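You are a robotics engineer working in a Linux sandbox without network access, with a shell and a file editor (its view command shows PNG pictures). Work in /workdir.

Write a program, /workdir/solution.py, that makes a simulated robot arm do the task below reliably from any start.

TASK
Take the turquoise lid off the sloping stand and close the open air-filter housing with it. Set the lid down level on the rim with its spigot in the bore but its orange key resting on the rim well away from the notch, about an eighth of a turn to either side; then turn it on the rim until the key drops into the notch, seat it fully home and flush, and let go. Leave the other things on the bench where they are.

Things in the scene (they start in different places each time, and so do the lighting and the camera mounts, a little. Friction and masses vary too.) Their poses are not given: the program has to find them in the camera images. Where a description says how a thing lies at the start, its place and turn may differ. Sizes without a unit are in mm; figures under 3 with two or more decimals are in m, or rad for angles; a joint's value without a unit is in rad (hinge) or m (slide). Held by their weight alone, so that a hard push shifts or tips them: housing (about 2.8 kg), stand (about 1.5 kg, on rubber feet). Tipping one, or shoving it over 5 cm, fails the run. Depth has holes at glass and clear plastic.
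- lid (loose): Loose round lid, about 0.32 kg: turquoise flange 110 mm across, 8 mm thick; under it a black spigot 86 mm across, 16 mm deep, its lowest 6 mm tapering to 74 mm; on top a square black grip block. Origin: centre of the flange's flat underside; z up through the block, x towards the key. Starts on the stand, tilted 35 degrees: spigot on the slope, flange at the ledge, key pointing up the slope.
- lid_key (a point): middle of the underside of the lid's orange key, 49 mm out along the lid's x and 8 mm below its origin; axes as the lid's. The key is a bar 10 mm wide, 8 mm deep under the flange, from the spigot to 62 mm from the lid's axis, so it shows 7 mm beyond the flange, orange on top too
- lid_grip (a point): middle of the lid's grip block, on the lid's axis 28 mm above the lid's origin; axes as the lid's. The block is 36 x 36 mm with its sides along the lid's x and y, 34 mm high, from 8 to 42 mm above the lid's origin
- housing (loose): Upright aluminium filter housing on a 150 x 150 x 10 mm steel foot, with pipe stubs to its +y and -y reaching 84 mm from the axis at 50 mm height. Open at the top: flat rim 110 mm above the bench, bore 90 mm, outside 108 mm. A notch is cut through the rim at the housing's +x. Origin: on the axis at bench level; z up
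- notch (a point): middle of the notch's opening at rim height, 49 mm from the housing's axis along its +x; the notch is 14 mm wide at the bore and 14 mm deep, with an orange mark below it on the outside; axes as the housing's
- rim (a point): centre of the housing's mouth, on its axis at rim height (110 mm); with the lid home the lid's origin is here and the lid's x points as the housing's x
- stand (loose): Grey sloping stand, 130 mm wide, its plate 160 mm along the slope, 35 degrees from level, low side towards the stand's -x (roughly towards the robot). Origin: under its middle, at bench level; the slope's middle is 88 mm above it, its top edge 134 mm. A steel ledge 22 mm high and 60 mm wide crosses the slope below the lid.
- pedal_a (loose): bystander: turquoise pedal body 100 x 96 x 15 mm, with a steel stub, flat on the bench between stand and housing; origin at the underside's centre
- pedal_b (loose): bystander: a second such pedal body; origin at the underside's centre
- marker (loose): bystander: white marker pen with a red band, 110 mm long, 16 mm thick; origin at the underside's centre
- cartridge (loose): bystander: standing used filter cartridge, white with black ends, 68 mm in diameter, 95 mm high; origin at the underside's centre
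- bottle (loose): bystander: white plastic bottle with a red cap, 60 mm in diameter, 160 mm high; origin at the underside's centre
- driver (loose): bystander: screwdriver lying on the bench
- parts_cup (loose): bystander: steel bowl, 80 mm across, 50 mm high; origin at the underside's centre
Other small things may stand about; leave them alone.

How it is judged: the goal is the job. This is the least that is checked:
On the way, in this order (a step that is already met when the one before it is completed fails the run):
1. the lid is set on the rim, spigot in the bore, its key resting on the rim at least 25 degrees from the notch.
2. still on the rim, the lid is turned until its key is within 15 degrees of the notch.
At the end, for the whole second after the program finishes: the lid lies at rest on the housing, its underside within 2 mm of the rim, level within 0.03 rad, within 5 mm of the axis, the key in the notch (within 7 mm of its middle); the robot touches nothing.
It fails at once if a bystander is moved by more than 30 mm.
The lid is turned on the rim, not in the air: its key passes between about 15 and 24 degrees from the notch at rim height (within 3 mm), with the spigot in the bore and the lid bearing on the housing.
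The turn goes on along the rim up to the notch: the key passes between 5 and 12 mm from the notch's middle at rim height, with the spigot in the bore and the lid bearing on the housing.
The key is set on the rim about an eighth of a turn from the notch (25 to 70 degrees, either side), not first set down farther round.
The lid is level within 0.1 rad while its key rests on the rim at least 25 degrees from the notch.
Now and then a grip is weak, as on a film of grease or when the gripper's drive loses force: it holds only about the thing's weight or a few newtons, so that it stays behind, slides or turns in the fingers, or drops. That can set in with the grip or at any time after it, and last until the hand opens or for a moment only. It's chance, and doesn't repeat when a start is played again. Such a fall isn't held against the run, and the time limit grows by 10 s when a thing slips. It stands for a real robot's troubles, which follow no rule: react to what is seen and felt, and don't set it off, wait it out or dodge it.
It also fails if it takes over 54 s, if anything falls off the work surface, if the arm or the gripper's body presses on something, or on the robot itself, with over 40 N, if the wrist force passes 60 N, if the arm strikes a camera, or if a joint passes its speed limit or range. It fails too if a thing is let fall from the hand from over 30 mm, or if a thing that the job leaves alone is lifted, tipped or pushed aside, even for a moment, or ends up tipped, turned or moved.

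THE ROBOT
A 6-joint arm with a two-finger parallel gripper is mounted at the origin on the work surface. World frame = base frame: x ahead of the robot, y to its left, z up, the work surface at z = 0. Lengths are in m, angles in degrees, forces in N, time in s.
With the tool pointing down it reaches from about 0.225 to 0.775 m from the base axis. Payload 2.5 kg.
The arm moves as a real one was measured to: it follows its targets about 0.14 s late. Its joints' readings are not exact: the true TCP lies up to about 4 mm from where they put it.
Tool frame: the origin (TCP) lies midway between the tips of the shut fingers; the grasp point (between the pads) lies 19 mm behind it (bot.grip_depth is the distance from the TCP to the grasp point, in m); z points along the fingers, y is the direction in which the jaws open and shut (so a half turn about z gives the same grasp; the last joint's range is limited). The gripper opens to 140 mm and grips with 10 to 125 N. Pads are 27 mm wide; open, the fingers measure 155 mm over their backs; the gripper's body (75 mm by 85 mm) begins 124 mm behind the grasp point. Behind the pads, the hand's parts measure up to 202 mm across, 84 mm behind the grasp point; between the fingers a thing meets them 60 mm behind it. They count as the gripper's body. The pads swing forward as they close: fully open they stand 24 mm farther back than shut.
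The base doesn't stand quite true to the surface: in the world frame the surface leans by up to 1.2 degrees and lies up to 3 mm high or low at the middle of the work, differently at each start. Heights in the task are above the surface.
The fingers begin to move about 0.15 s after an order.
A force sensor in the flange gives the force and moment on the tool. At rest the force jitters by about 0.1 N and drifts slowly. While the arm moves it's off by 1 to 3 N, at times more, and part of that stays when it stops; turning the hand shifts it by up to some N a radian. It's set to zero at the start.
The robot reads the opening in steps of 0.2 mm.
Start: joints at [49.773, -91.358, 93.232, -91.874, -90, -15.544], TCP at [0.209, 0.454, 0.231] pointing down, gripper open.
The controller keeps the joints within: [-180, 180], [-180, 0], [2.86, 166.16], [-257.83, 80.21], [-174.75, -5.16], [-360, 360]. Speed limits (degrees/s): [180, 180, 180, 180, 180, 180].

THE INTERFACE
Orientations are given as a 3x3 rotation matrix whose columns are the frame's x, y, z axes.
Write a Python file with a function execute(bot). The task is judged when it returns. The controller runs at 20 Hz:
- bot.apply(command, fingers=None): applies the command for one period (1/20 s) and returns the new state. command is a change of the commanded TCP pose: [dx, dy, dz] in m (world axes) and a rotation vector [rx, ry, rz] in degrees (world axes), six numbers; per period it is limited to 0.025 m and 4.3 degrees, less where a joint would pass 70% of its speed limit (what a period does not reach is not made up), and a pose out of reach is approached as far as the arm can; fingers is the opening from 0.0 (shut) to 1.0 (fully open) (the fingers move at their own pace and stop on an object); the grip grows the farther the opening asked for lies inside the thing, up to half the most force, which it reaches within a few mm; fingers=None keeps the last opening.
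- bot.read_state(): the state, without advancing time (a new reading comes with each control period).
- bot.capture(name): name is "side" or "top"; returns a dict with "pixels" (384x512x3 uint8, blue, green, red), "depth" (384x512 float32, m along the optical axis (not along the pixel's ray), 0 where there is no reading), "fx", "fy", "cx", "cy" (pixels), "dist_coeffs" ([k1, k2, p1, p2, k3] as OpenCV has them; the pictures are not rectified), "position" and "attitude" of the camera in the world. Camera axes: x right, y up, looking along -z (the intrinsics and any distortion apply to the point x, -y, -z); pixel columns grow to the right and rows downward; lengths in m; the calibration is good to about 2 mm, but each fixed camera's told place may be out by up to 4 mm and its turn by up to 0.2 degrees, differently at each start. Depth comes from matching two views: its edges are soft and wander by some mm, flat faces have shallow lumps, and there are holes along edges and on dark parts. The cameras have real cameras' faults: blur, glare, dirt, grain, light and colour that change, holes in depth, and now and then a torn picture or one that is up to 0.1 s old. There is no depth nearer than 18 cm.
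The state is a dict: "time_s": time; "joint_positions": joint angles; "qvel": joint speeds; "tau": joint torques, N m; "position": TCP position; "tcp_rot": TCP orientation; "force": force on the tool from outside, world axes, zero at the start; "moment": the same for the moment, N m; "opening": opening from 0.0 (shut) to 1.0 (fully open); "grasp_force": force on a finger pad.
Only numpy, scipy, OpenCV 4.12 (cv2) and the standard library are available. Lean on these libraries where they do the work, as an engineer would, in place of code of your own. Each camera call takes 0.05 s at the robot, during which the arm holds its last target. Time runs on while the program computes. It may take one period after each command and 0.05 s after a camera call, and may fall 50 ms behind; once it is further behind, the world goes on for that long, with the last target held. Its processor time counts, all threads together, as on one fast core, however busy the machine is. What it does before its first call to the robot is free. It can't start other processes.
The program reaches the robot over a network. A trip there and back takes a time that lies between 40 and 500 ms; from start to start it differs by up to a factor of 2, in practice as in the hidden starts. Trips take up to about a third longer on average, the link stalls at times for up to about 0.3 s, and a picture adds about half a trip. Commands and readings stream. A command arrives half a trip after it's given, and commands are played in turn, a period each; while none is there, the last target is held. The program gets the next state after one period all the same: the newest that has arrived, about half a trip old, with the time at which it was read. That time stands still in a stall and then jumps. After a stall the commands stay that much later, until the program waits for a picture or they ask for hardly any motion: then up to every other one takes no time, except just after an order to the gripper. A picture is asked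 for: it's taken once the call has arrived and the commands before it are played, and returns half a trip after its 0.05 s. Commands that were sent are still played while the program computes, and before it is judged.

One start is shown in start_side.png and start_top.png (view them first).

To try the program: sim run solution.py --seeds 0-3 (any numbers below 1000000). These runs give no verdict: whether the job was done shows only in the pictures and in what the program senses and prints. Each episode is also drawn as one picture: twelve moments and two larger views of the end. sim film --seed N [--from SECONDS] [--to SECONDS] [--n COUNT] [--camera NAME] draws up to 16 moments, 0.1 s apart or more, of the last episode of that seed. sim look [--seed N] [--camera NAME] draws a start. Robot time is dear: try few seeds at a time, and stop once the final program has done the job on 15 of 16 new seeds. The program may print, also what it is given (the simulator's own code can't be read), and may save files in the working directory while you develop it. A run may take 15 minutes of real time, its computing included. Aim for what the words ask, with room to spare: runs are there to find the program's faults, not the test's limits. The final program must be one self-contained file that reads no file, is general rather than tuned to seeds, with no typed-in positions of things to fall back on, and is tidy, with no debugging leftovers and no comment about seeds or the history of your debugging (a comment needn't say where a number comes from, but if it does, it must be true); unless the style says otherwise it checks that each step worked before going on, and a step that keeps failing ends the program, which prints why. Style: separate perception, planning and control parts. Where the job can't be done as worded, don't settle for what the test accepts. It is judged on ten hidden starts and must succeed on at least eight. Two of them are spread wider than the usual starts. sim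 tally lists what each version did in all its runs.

View /workdir/start_side.png

View /workdir/start_top.png

```bash
cd /workdir; ls -la; sim --help; sim run --help; sim look --help; sim film --help; nproc; python3 -c "import matplotlib; print(matplotlib.__version__)"
```

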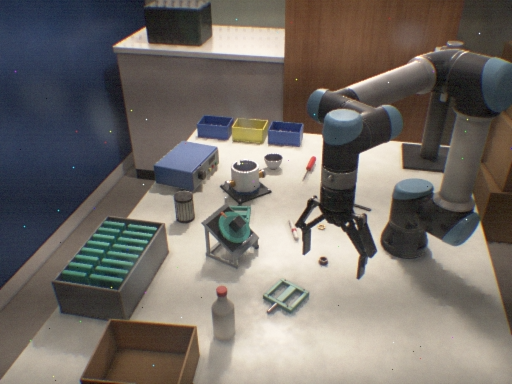

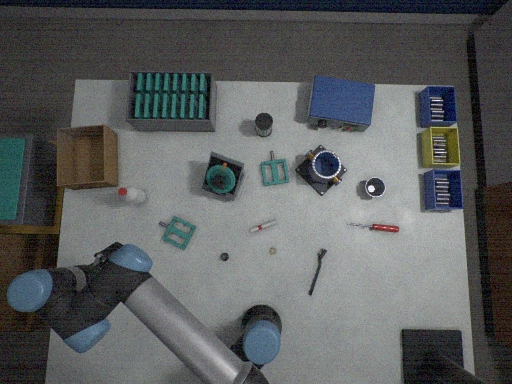

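```text
total 692
drwxr-xr-x  3 agent agent   4096 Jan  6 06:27 .
drwxr-xr-x 23 root  root    4096 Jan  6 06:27 ..
drwxr-xr-x  2 agent agent   4096 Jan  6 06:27 pics
-rw-r--r--  1 agent agent 299958 Jan  1  1970 start_side.png
-rw-r--r--  1 agent agent 389940 Jan  1  1970 start_top.png
usage: sim [-h] {run,look,film,tally} ...

positional arguments:
  {run,look,film,tally}

options:
  -h, --help            show this help message and exit
usage: sim run [-h] [--seeds SEEDS] [--film] program

positional arguments:
  program

options:
  -h, --help     show this help message and exit
  --seeds SEEDS
  --film
usage: sim look [-h] [--seed SEED] [--camera CAMERA]

options:
  -h, --help       show this help message and exit
  --seed SEED
  --camera CAMERA
usage: sim film [-h] [--seed SEED] [--from START] [--to STOP] [--n N]
                [--camera CAMERA]

options:
  -h, --help       show this help message and exit
  --seed SEED
  --from START
  --to STOP
  --n N
  --camera CAMERA
4
Traceback (most recent call last):
  File "<string>", line 1, in <module>
    import matplotlib; print(matplotlib.__version__)
    ^^^^^^^^^^^^^^^^^
ModuleNotFoundError: No module named 'matplotlib'
```

```bash
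cd /workdir; mkdir -p data; cat > grab.py <<'E'
import numpy as np, pickle, time, os
def execute(bot):
    s=bot.read_state(); print(s, bot.grip_depth, [a for a in dir(bot) if not a.startswith('_')])
    out={'side':[], 'top':[]}
    for i in range(4):
        for n in out:
            out[n].append(bot.capture(n))
            print(n, bot.read_state()['time_s'])
    for n in out: print({k:v for k,v in out[n][0].items() if k not in('pixels','depth')})
    k=len(os.listdir('data'))
    pickle.dump(out,open('data/g%02d.pkl'%k,'wb'))
E
sim run grab.py --seeds 0-1; ls data pics; python3 -V; python3 -c "import scipy,numpy;print(scipy.__version__,numpy.__version__)"
```

```text
seed 0: ran (2.62 s)
  peaks (forces smoothed over 0.04 s; joint_speed as a share of its limit): {'wrist_N': 0.02, 'joint_speed': 0.0}
  printed:
    {'time_s': 0.0, 'joint_positions': array([ 49.7723853 , -91.35812043,  93.23169242, -91.87378245,
           -90.00021046, -15.54480335]), 'qvel': array([ 0.02931529, -0.01628597, -0.0746842 , -0.0277729 , -0.06957561,
            0.00373296]), 'tau': array([-2.89181912e-02, -2.29474101e+01, -2.36707658e+01, -2.63266614e+00,
           -1.76406120e-02,  7.77375933e-03]), 'position': array([0.20880025, 0.45432467, 0.23119886]), 'tcp_rot': array([[ 4.17594504e-01,  9.08633496e-01,  5.17668684e-06],
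           [ 9.08633496e-01, -4.17594504e-01,  4.32186054e-07],
           [ 2.55445470e-06,  4.52323254e-06, -1.00000000e+00]]), 'force': array([0., 0., 0.]), 'moment': array([-4.12336059e-05, -5.80170008e-04,  3.50950871e-04]), 'grasp_force': 0.0, 'opening': 1.0004499999999998} 0.0188 ['PlanningError', 'apply', 'capture', 'grip_depth', 'read_state']
    side 0.1167
    top 0.2667
    side 0.45
    top 0.5917
    side 0.8
    top 0.9333
    side 1.1083
    top 1.2917
    {'fx': 486.82666666666665, 'fy': 486.82666666666665, 'cx': 260.5133333333333, 'cy': 204.3, 'dist_coeffs': array([-0.0007,  0.    ,  0.    ,  0.    ,  0.    ]), 'position': array([0.18397659, 1.35518629, 1.01963177]), 'attitude': array([[-0.97440263,  0.13531919, -0.17952223],
           [-0.22439105, -0.53669983,  0.81338917],
           [ 0.01371762,  0.83285173,  0.55332614]])}
    {'fx': 314.16, 'fy': 313.648, 'cx': 259.56399999999996, 'cy': 193.81199999999998, 'dist_coeffs': array([-5.397e-02,  6.045e-02, -7.000e-05,  4.300e-04, -1.970e-02]), 'position': array([ 0.3465476 , -0.01041537,  1.23304234]), 'attitude': array([[-0.00591656,  0.99294725, -0.11840929],
           [-0.99994235, -0.00693573, -0.008197  ],
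           [-0.00896044,  0.11835396,  0.99293104]])}
seed 1: ran (3.09 s)
  peaks (forces smoothed over 0.04 s; joint_speed as a share of its limit): {'wrist_N': 0.03, 'joint_speed': 0.0}
  printed:
    {'time_s': 0.0, 'joint_positions': array([ 49.77307285, -91.35812043,  93.23169242, -91.87378245,
           -90.00021046, -15.5441158 ]), 'qvel': array([-0.02198242,  0.0150025 , -0.06896405, -0.02653618,  0.07331223,
            0.05638714]), 'tau': array([-4.52025958e-01, -2.21211679e+01, -2.37122715e+01, -2.66777474e+00,
           -4.54711167e-03,  1.82669373e-02]), 'position': array([0.2087948 , 0.45432718, 0.23119886]), 'tcp_rot': array([[ 4.17594504e-01,  9.08633496e-01,  5.17668166e-06],
           [ 9.08633496e-01, -4.17594504e-01,  4.32248174e-07],
           [ 2.55450898e-06,  4.52320189e-06, -1.00000000e+00]]), 'force': array([0., 0., 0.]), 'moment': array([0.0067245 , 0.00448274, 0.00253387]), 'grasp_force': 0.0, 'opening': 1.0004499999999998} 0.0188 ['PlanningError', 'apply', 'capture', 'grip_depth', 'read_state']
    side 0.1667
    top 0.3583
    side 0.5583
    top 0.7917
    side 1.0417
    top 1.25
    side 1.4667
    top 1.7
    {'fx': 486.82666666666665, 'fy': 486.82666666666665, 'cx': 260.5133333333333, 'cy': 204.3, 'dist_coeffs': array([-0.0007,  0.    ,  0.    ,  0.    ,  0.    ]), 'position': array([0.19999182, 1.38210456, 1.01906959]), 'attitude': array([[-0.97987044,  0.10798513, -0.16790813],
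           [-0.1996198 , -0.54018949,  0.81752508],
           [-0.00242166,  0.83458644,  0.55087168]])}
    {'fx': 314.16, 'fy': 313.648, 'cx': 259.56399999999996, 'cy': 193.81199999999998, 'dist_coeffs': array([-5.397e-02,  6.045e-02, -7.000e-05,  4.300e-04, -1.970e-02]), 'position': array([0.35186873, 0.0145044 , 1.25521604]), 'attitude': array([[-2.01272813e-02,  9.93582253e-01, -1.11306780e-01],
           [-9.99797292e-01, -2.00597188e-02,  1.72694601e-03],
           [-5.16919797e-04,  1.11318976e-01,  9.93784594e-01]])}
2 run
data:
g00.pkl
g01.pkl

pics:
Python 3.13.15
1.16.1 2.3.5
```

```bash
cd /workdir; cat > grab.py <<'E'
import numpy as np, pickle, time, os
def execute(bot):
    out={'side':[], 'top':[]}
    for i in range(6):
        for n in out:
            out[n].append(bot.capture(n))
    k=len(os.listdir('data'))
    pickle.dump(out,open('data/g%02d.pkl'%k,'wb'))
E
sim run grab.py --seeds 2-11 | grep seed
cat > v.py <<'E'
import pickle,cv2,numpy as np
for n in('top','side'):
  ims=[pickle.load(open('data/g%02d.pkl'%k,'rb'))[n][0]['pixels'] for k in range(12)]
  cv2.imwrite('m_%s.png'%n,np.vstack([np.hstack(ims[i*4:i*4+4]) for i in range(3)]))
E
python3 v.py
```

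View /workdir/m_top.png

View /workdir/m_side.png

```text
seed 2: ran (3.3 s)
seed 3: ran (3.39 s)
seed 4: ran (3.18 s)
seed 5: ran (3.42 s)
seed 6: ran (3.31 s)
seed 7: ran (3.23 s)
seed 8: ran (4.31 s)
seed 9: ran (3.43 s)
seed 10: ran (4.02 s)
seed 11: ran (3.29 s)
```

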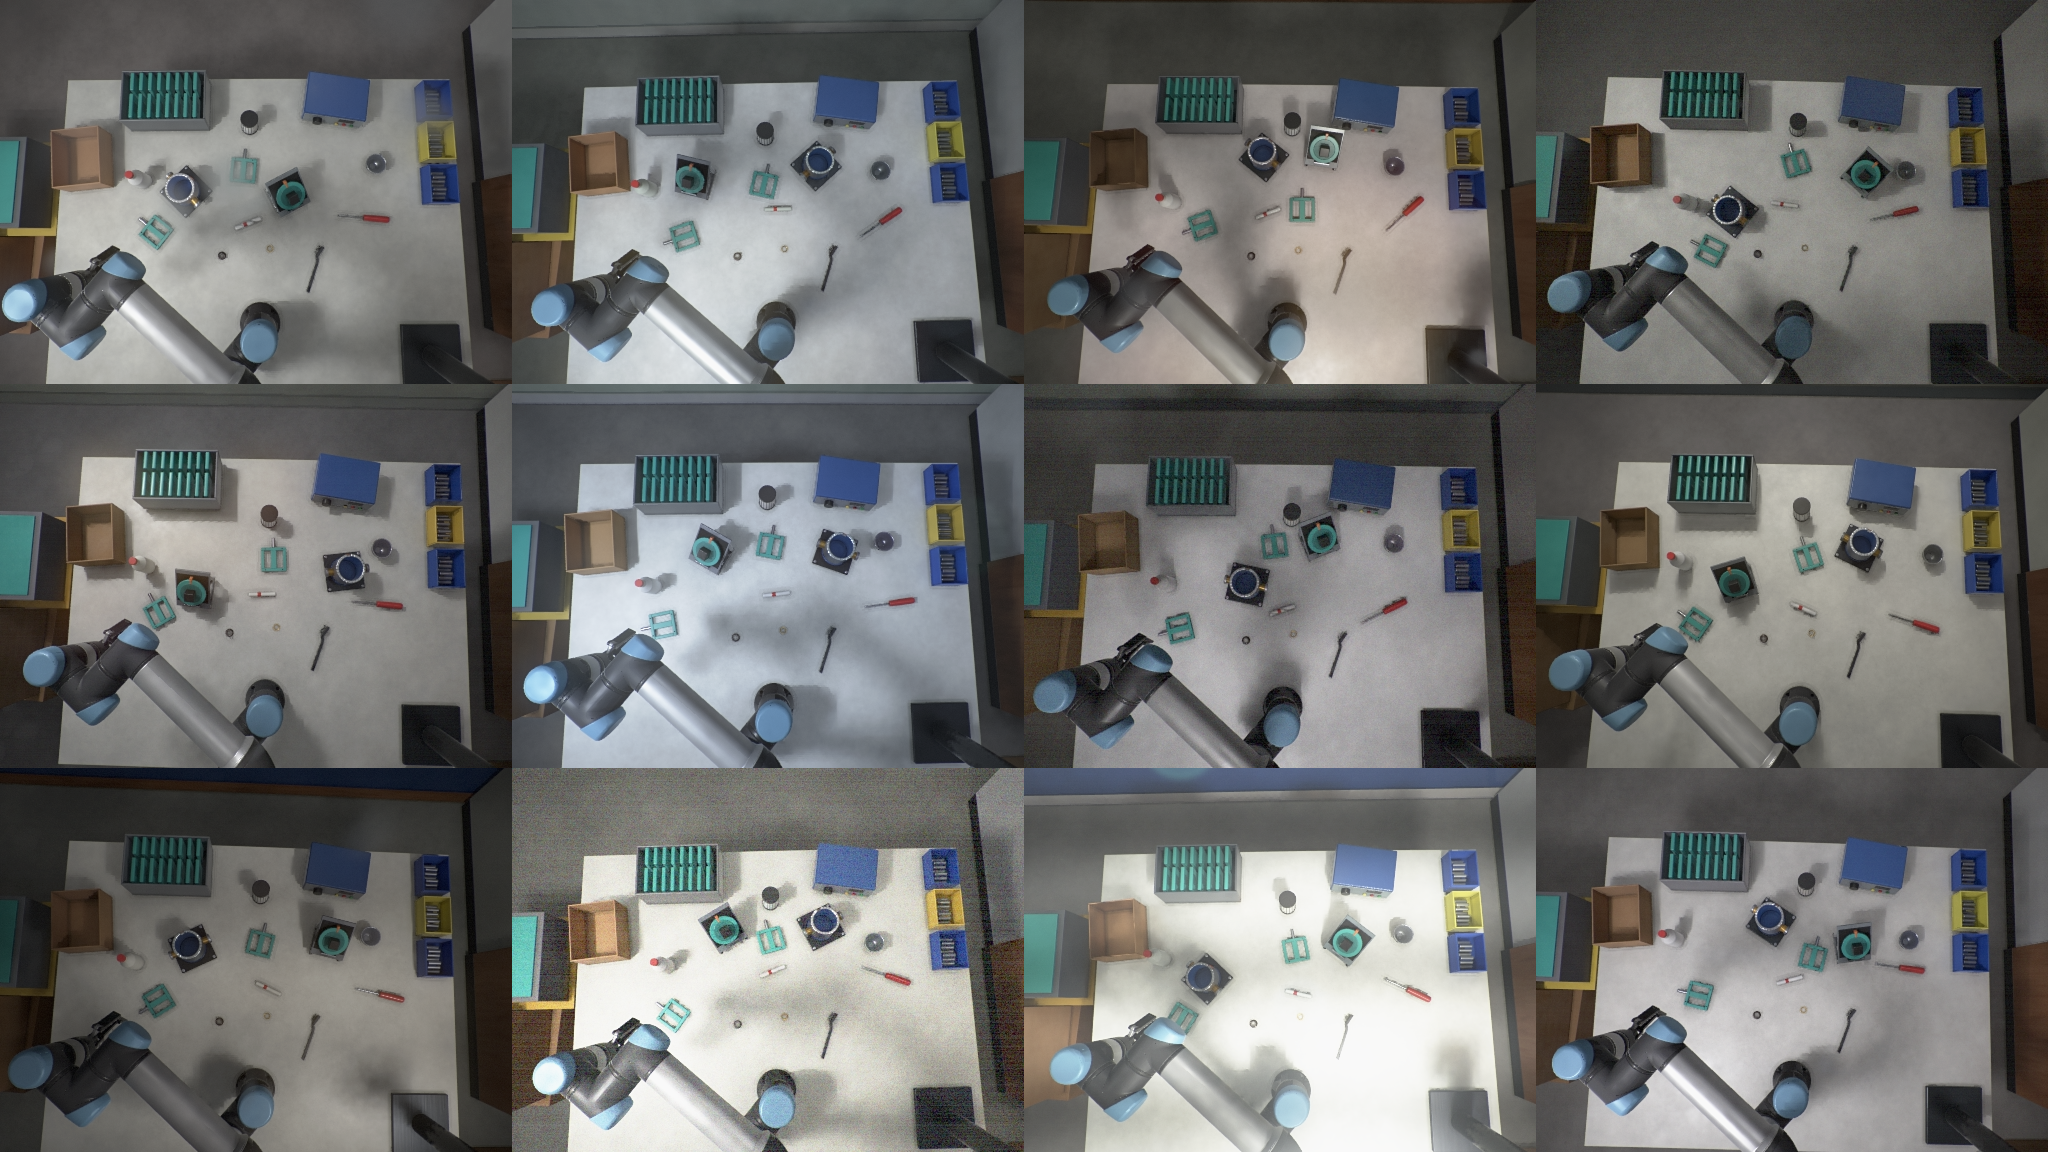

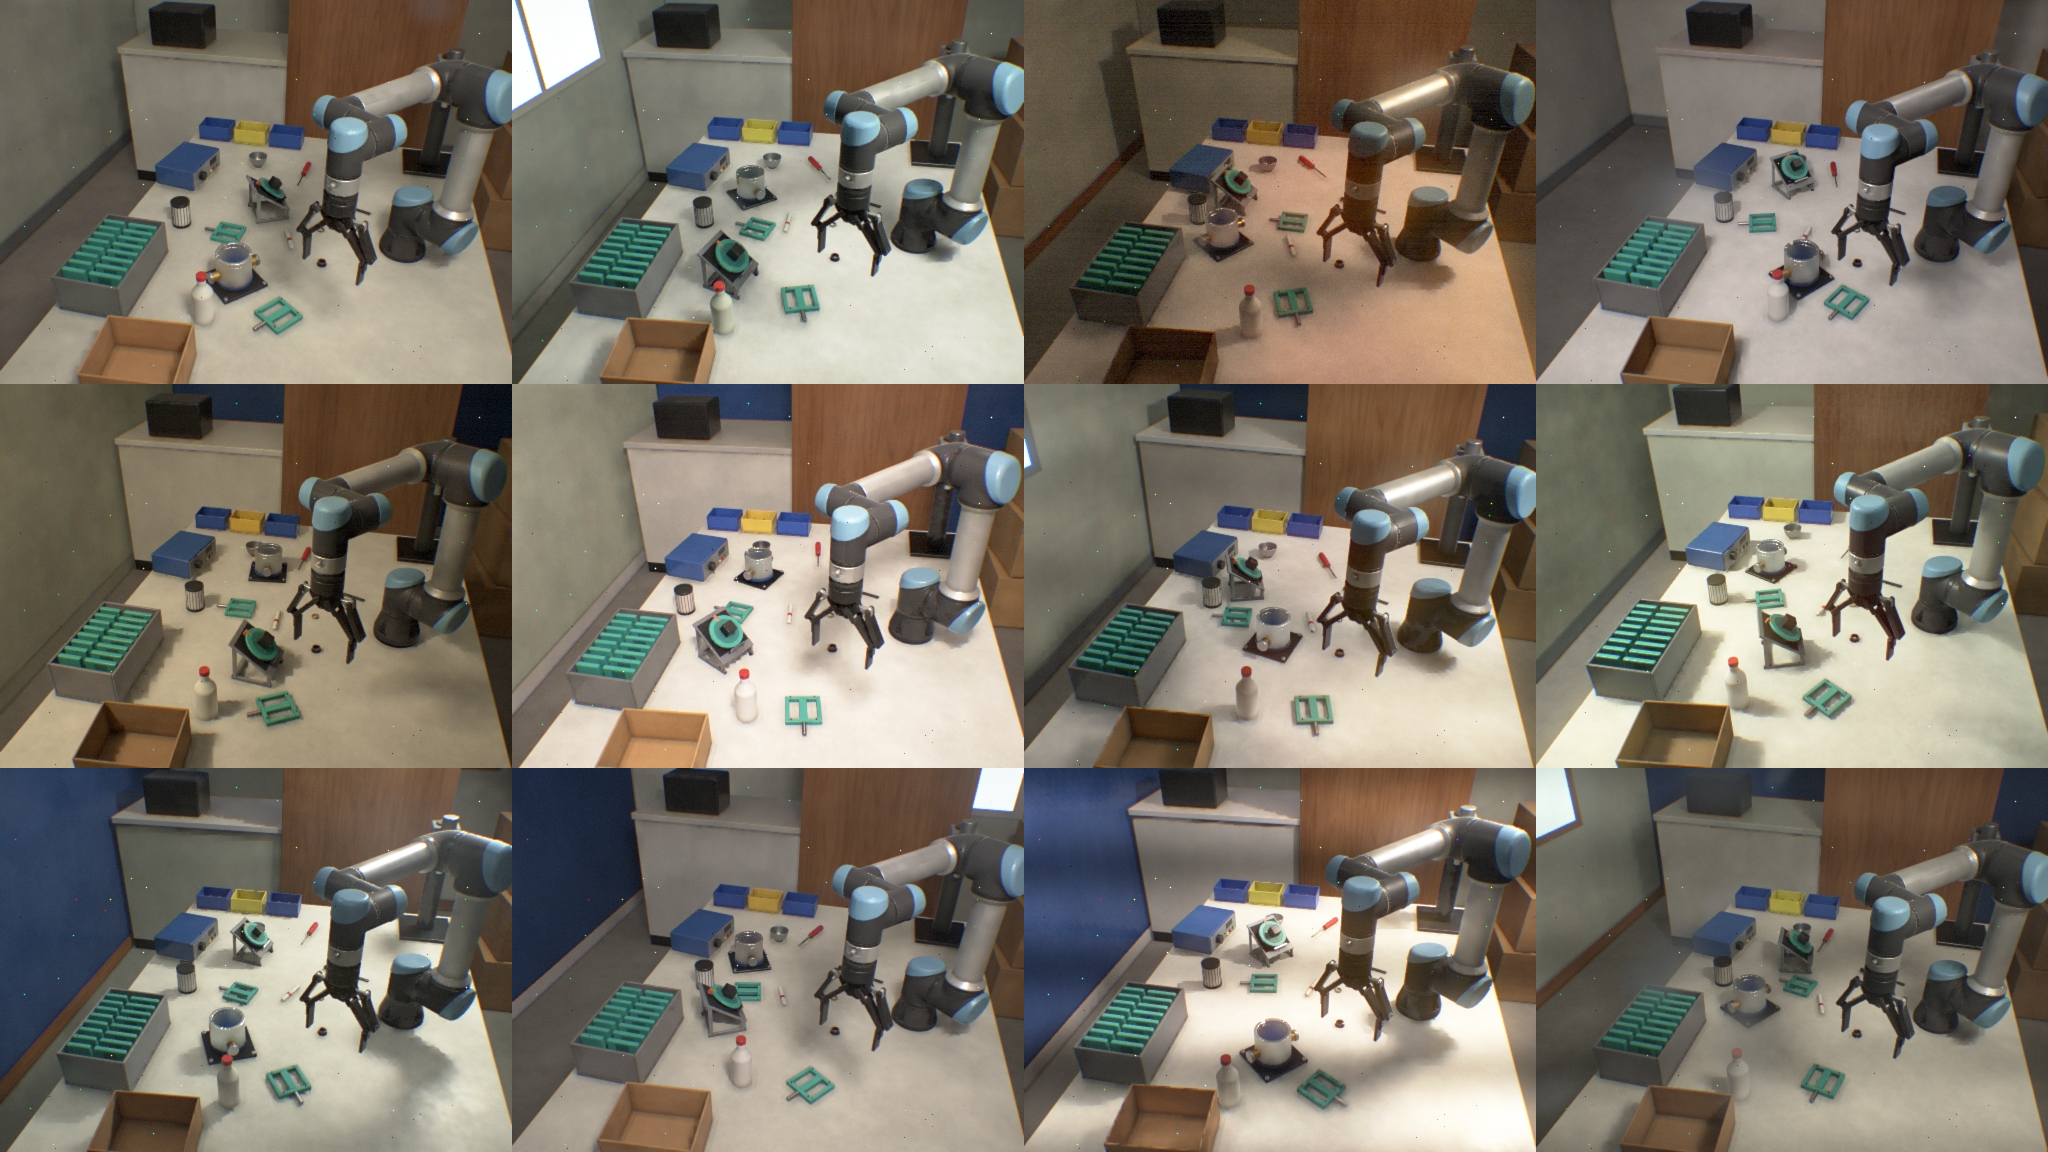

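```bash
cd /workdir; cat > v.py <<'E'
import pickle,cv2,numpy as np
Ht=[(182,189),(306,162),(238,153),(193,210),(349,184),(329,163),(222,196),(327,160),(187,174),(312,151),(177,208),(234,148)]
Lt=[(289,193),(180,179),(301,149),(330,176),(192,208),(197,166),(297,155),(196,197),(333,170),(211,161),(327,176),(319,175)]
Hs=[(234,265),(238,185),(201,230),(265,265),(267,176),(247,184),(248,245),(234,172),(228,263),(236,180),(249,273),(213,224)]
Ls=[(268,190),(218,258),(213,185),(257,168),(260,258),(212,247),(223,185),(247,247),(255,168),(213,228),(248,168),(263,172)]
D=[pickle.load(open('data/g%02d.pkl'%k,'rb')) for k in range(12)]
def m(n,C,name,r=40,s=6):
  ims=[]
  for k in range(12):
    im=np.mean([f['pixels'] for f in D[k][n]],0).astype(np.uint8)
    x,y=C[k]; ims.append(cv2.resize(im[y-r:y+r,x-r:x+r],None,fx=s,fy=s,interpolation=cv2.INTER_CUBIC))
  cv2.imwrite(name,np.vstack([np.hstack(ims[i*4:i*4+4]) for i in range(3)]))
m('top',Ht,'a.png',32,7);m('top',Lt,'b.png',32,7);m('side',Hs,'c.png');m('side',Ls,'d.png')
E
python3 v.py
```

View /workdir/a.png

View /workdir/b.png

View /workdir/c.png

View /workdir/d.png

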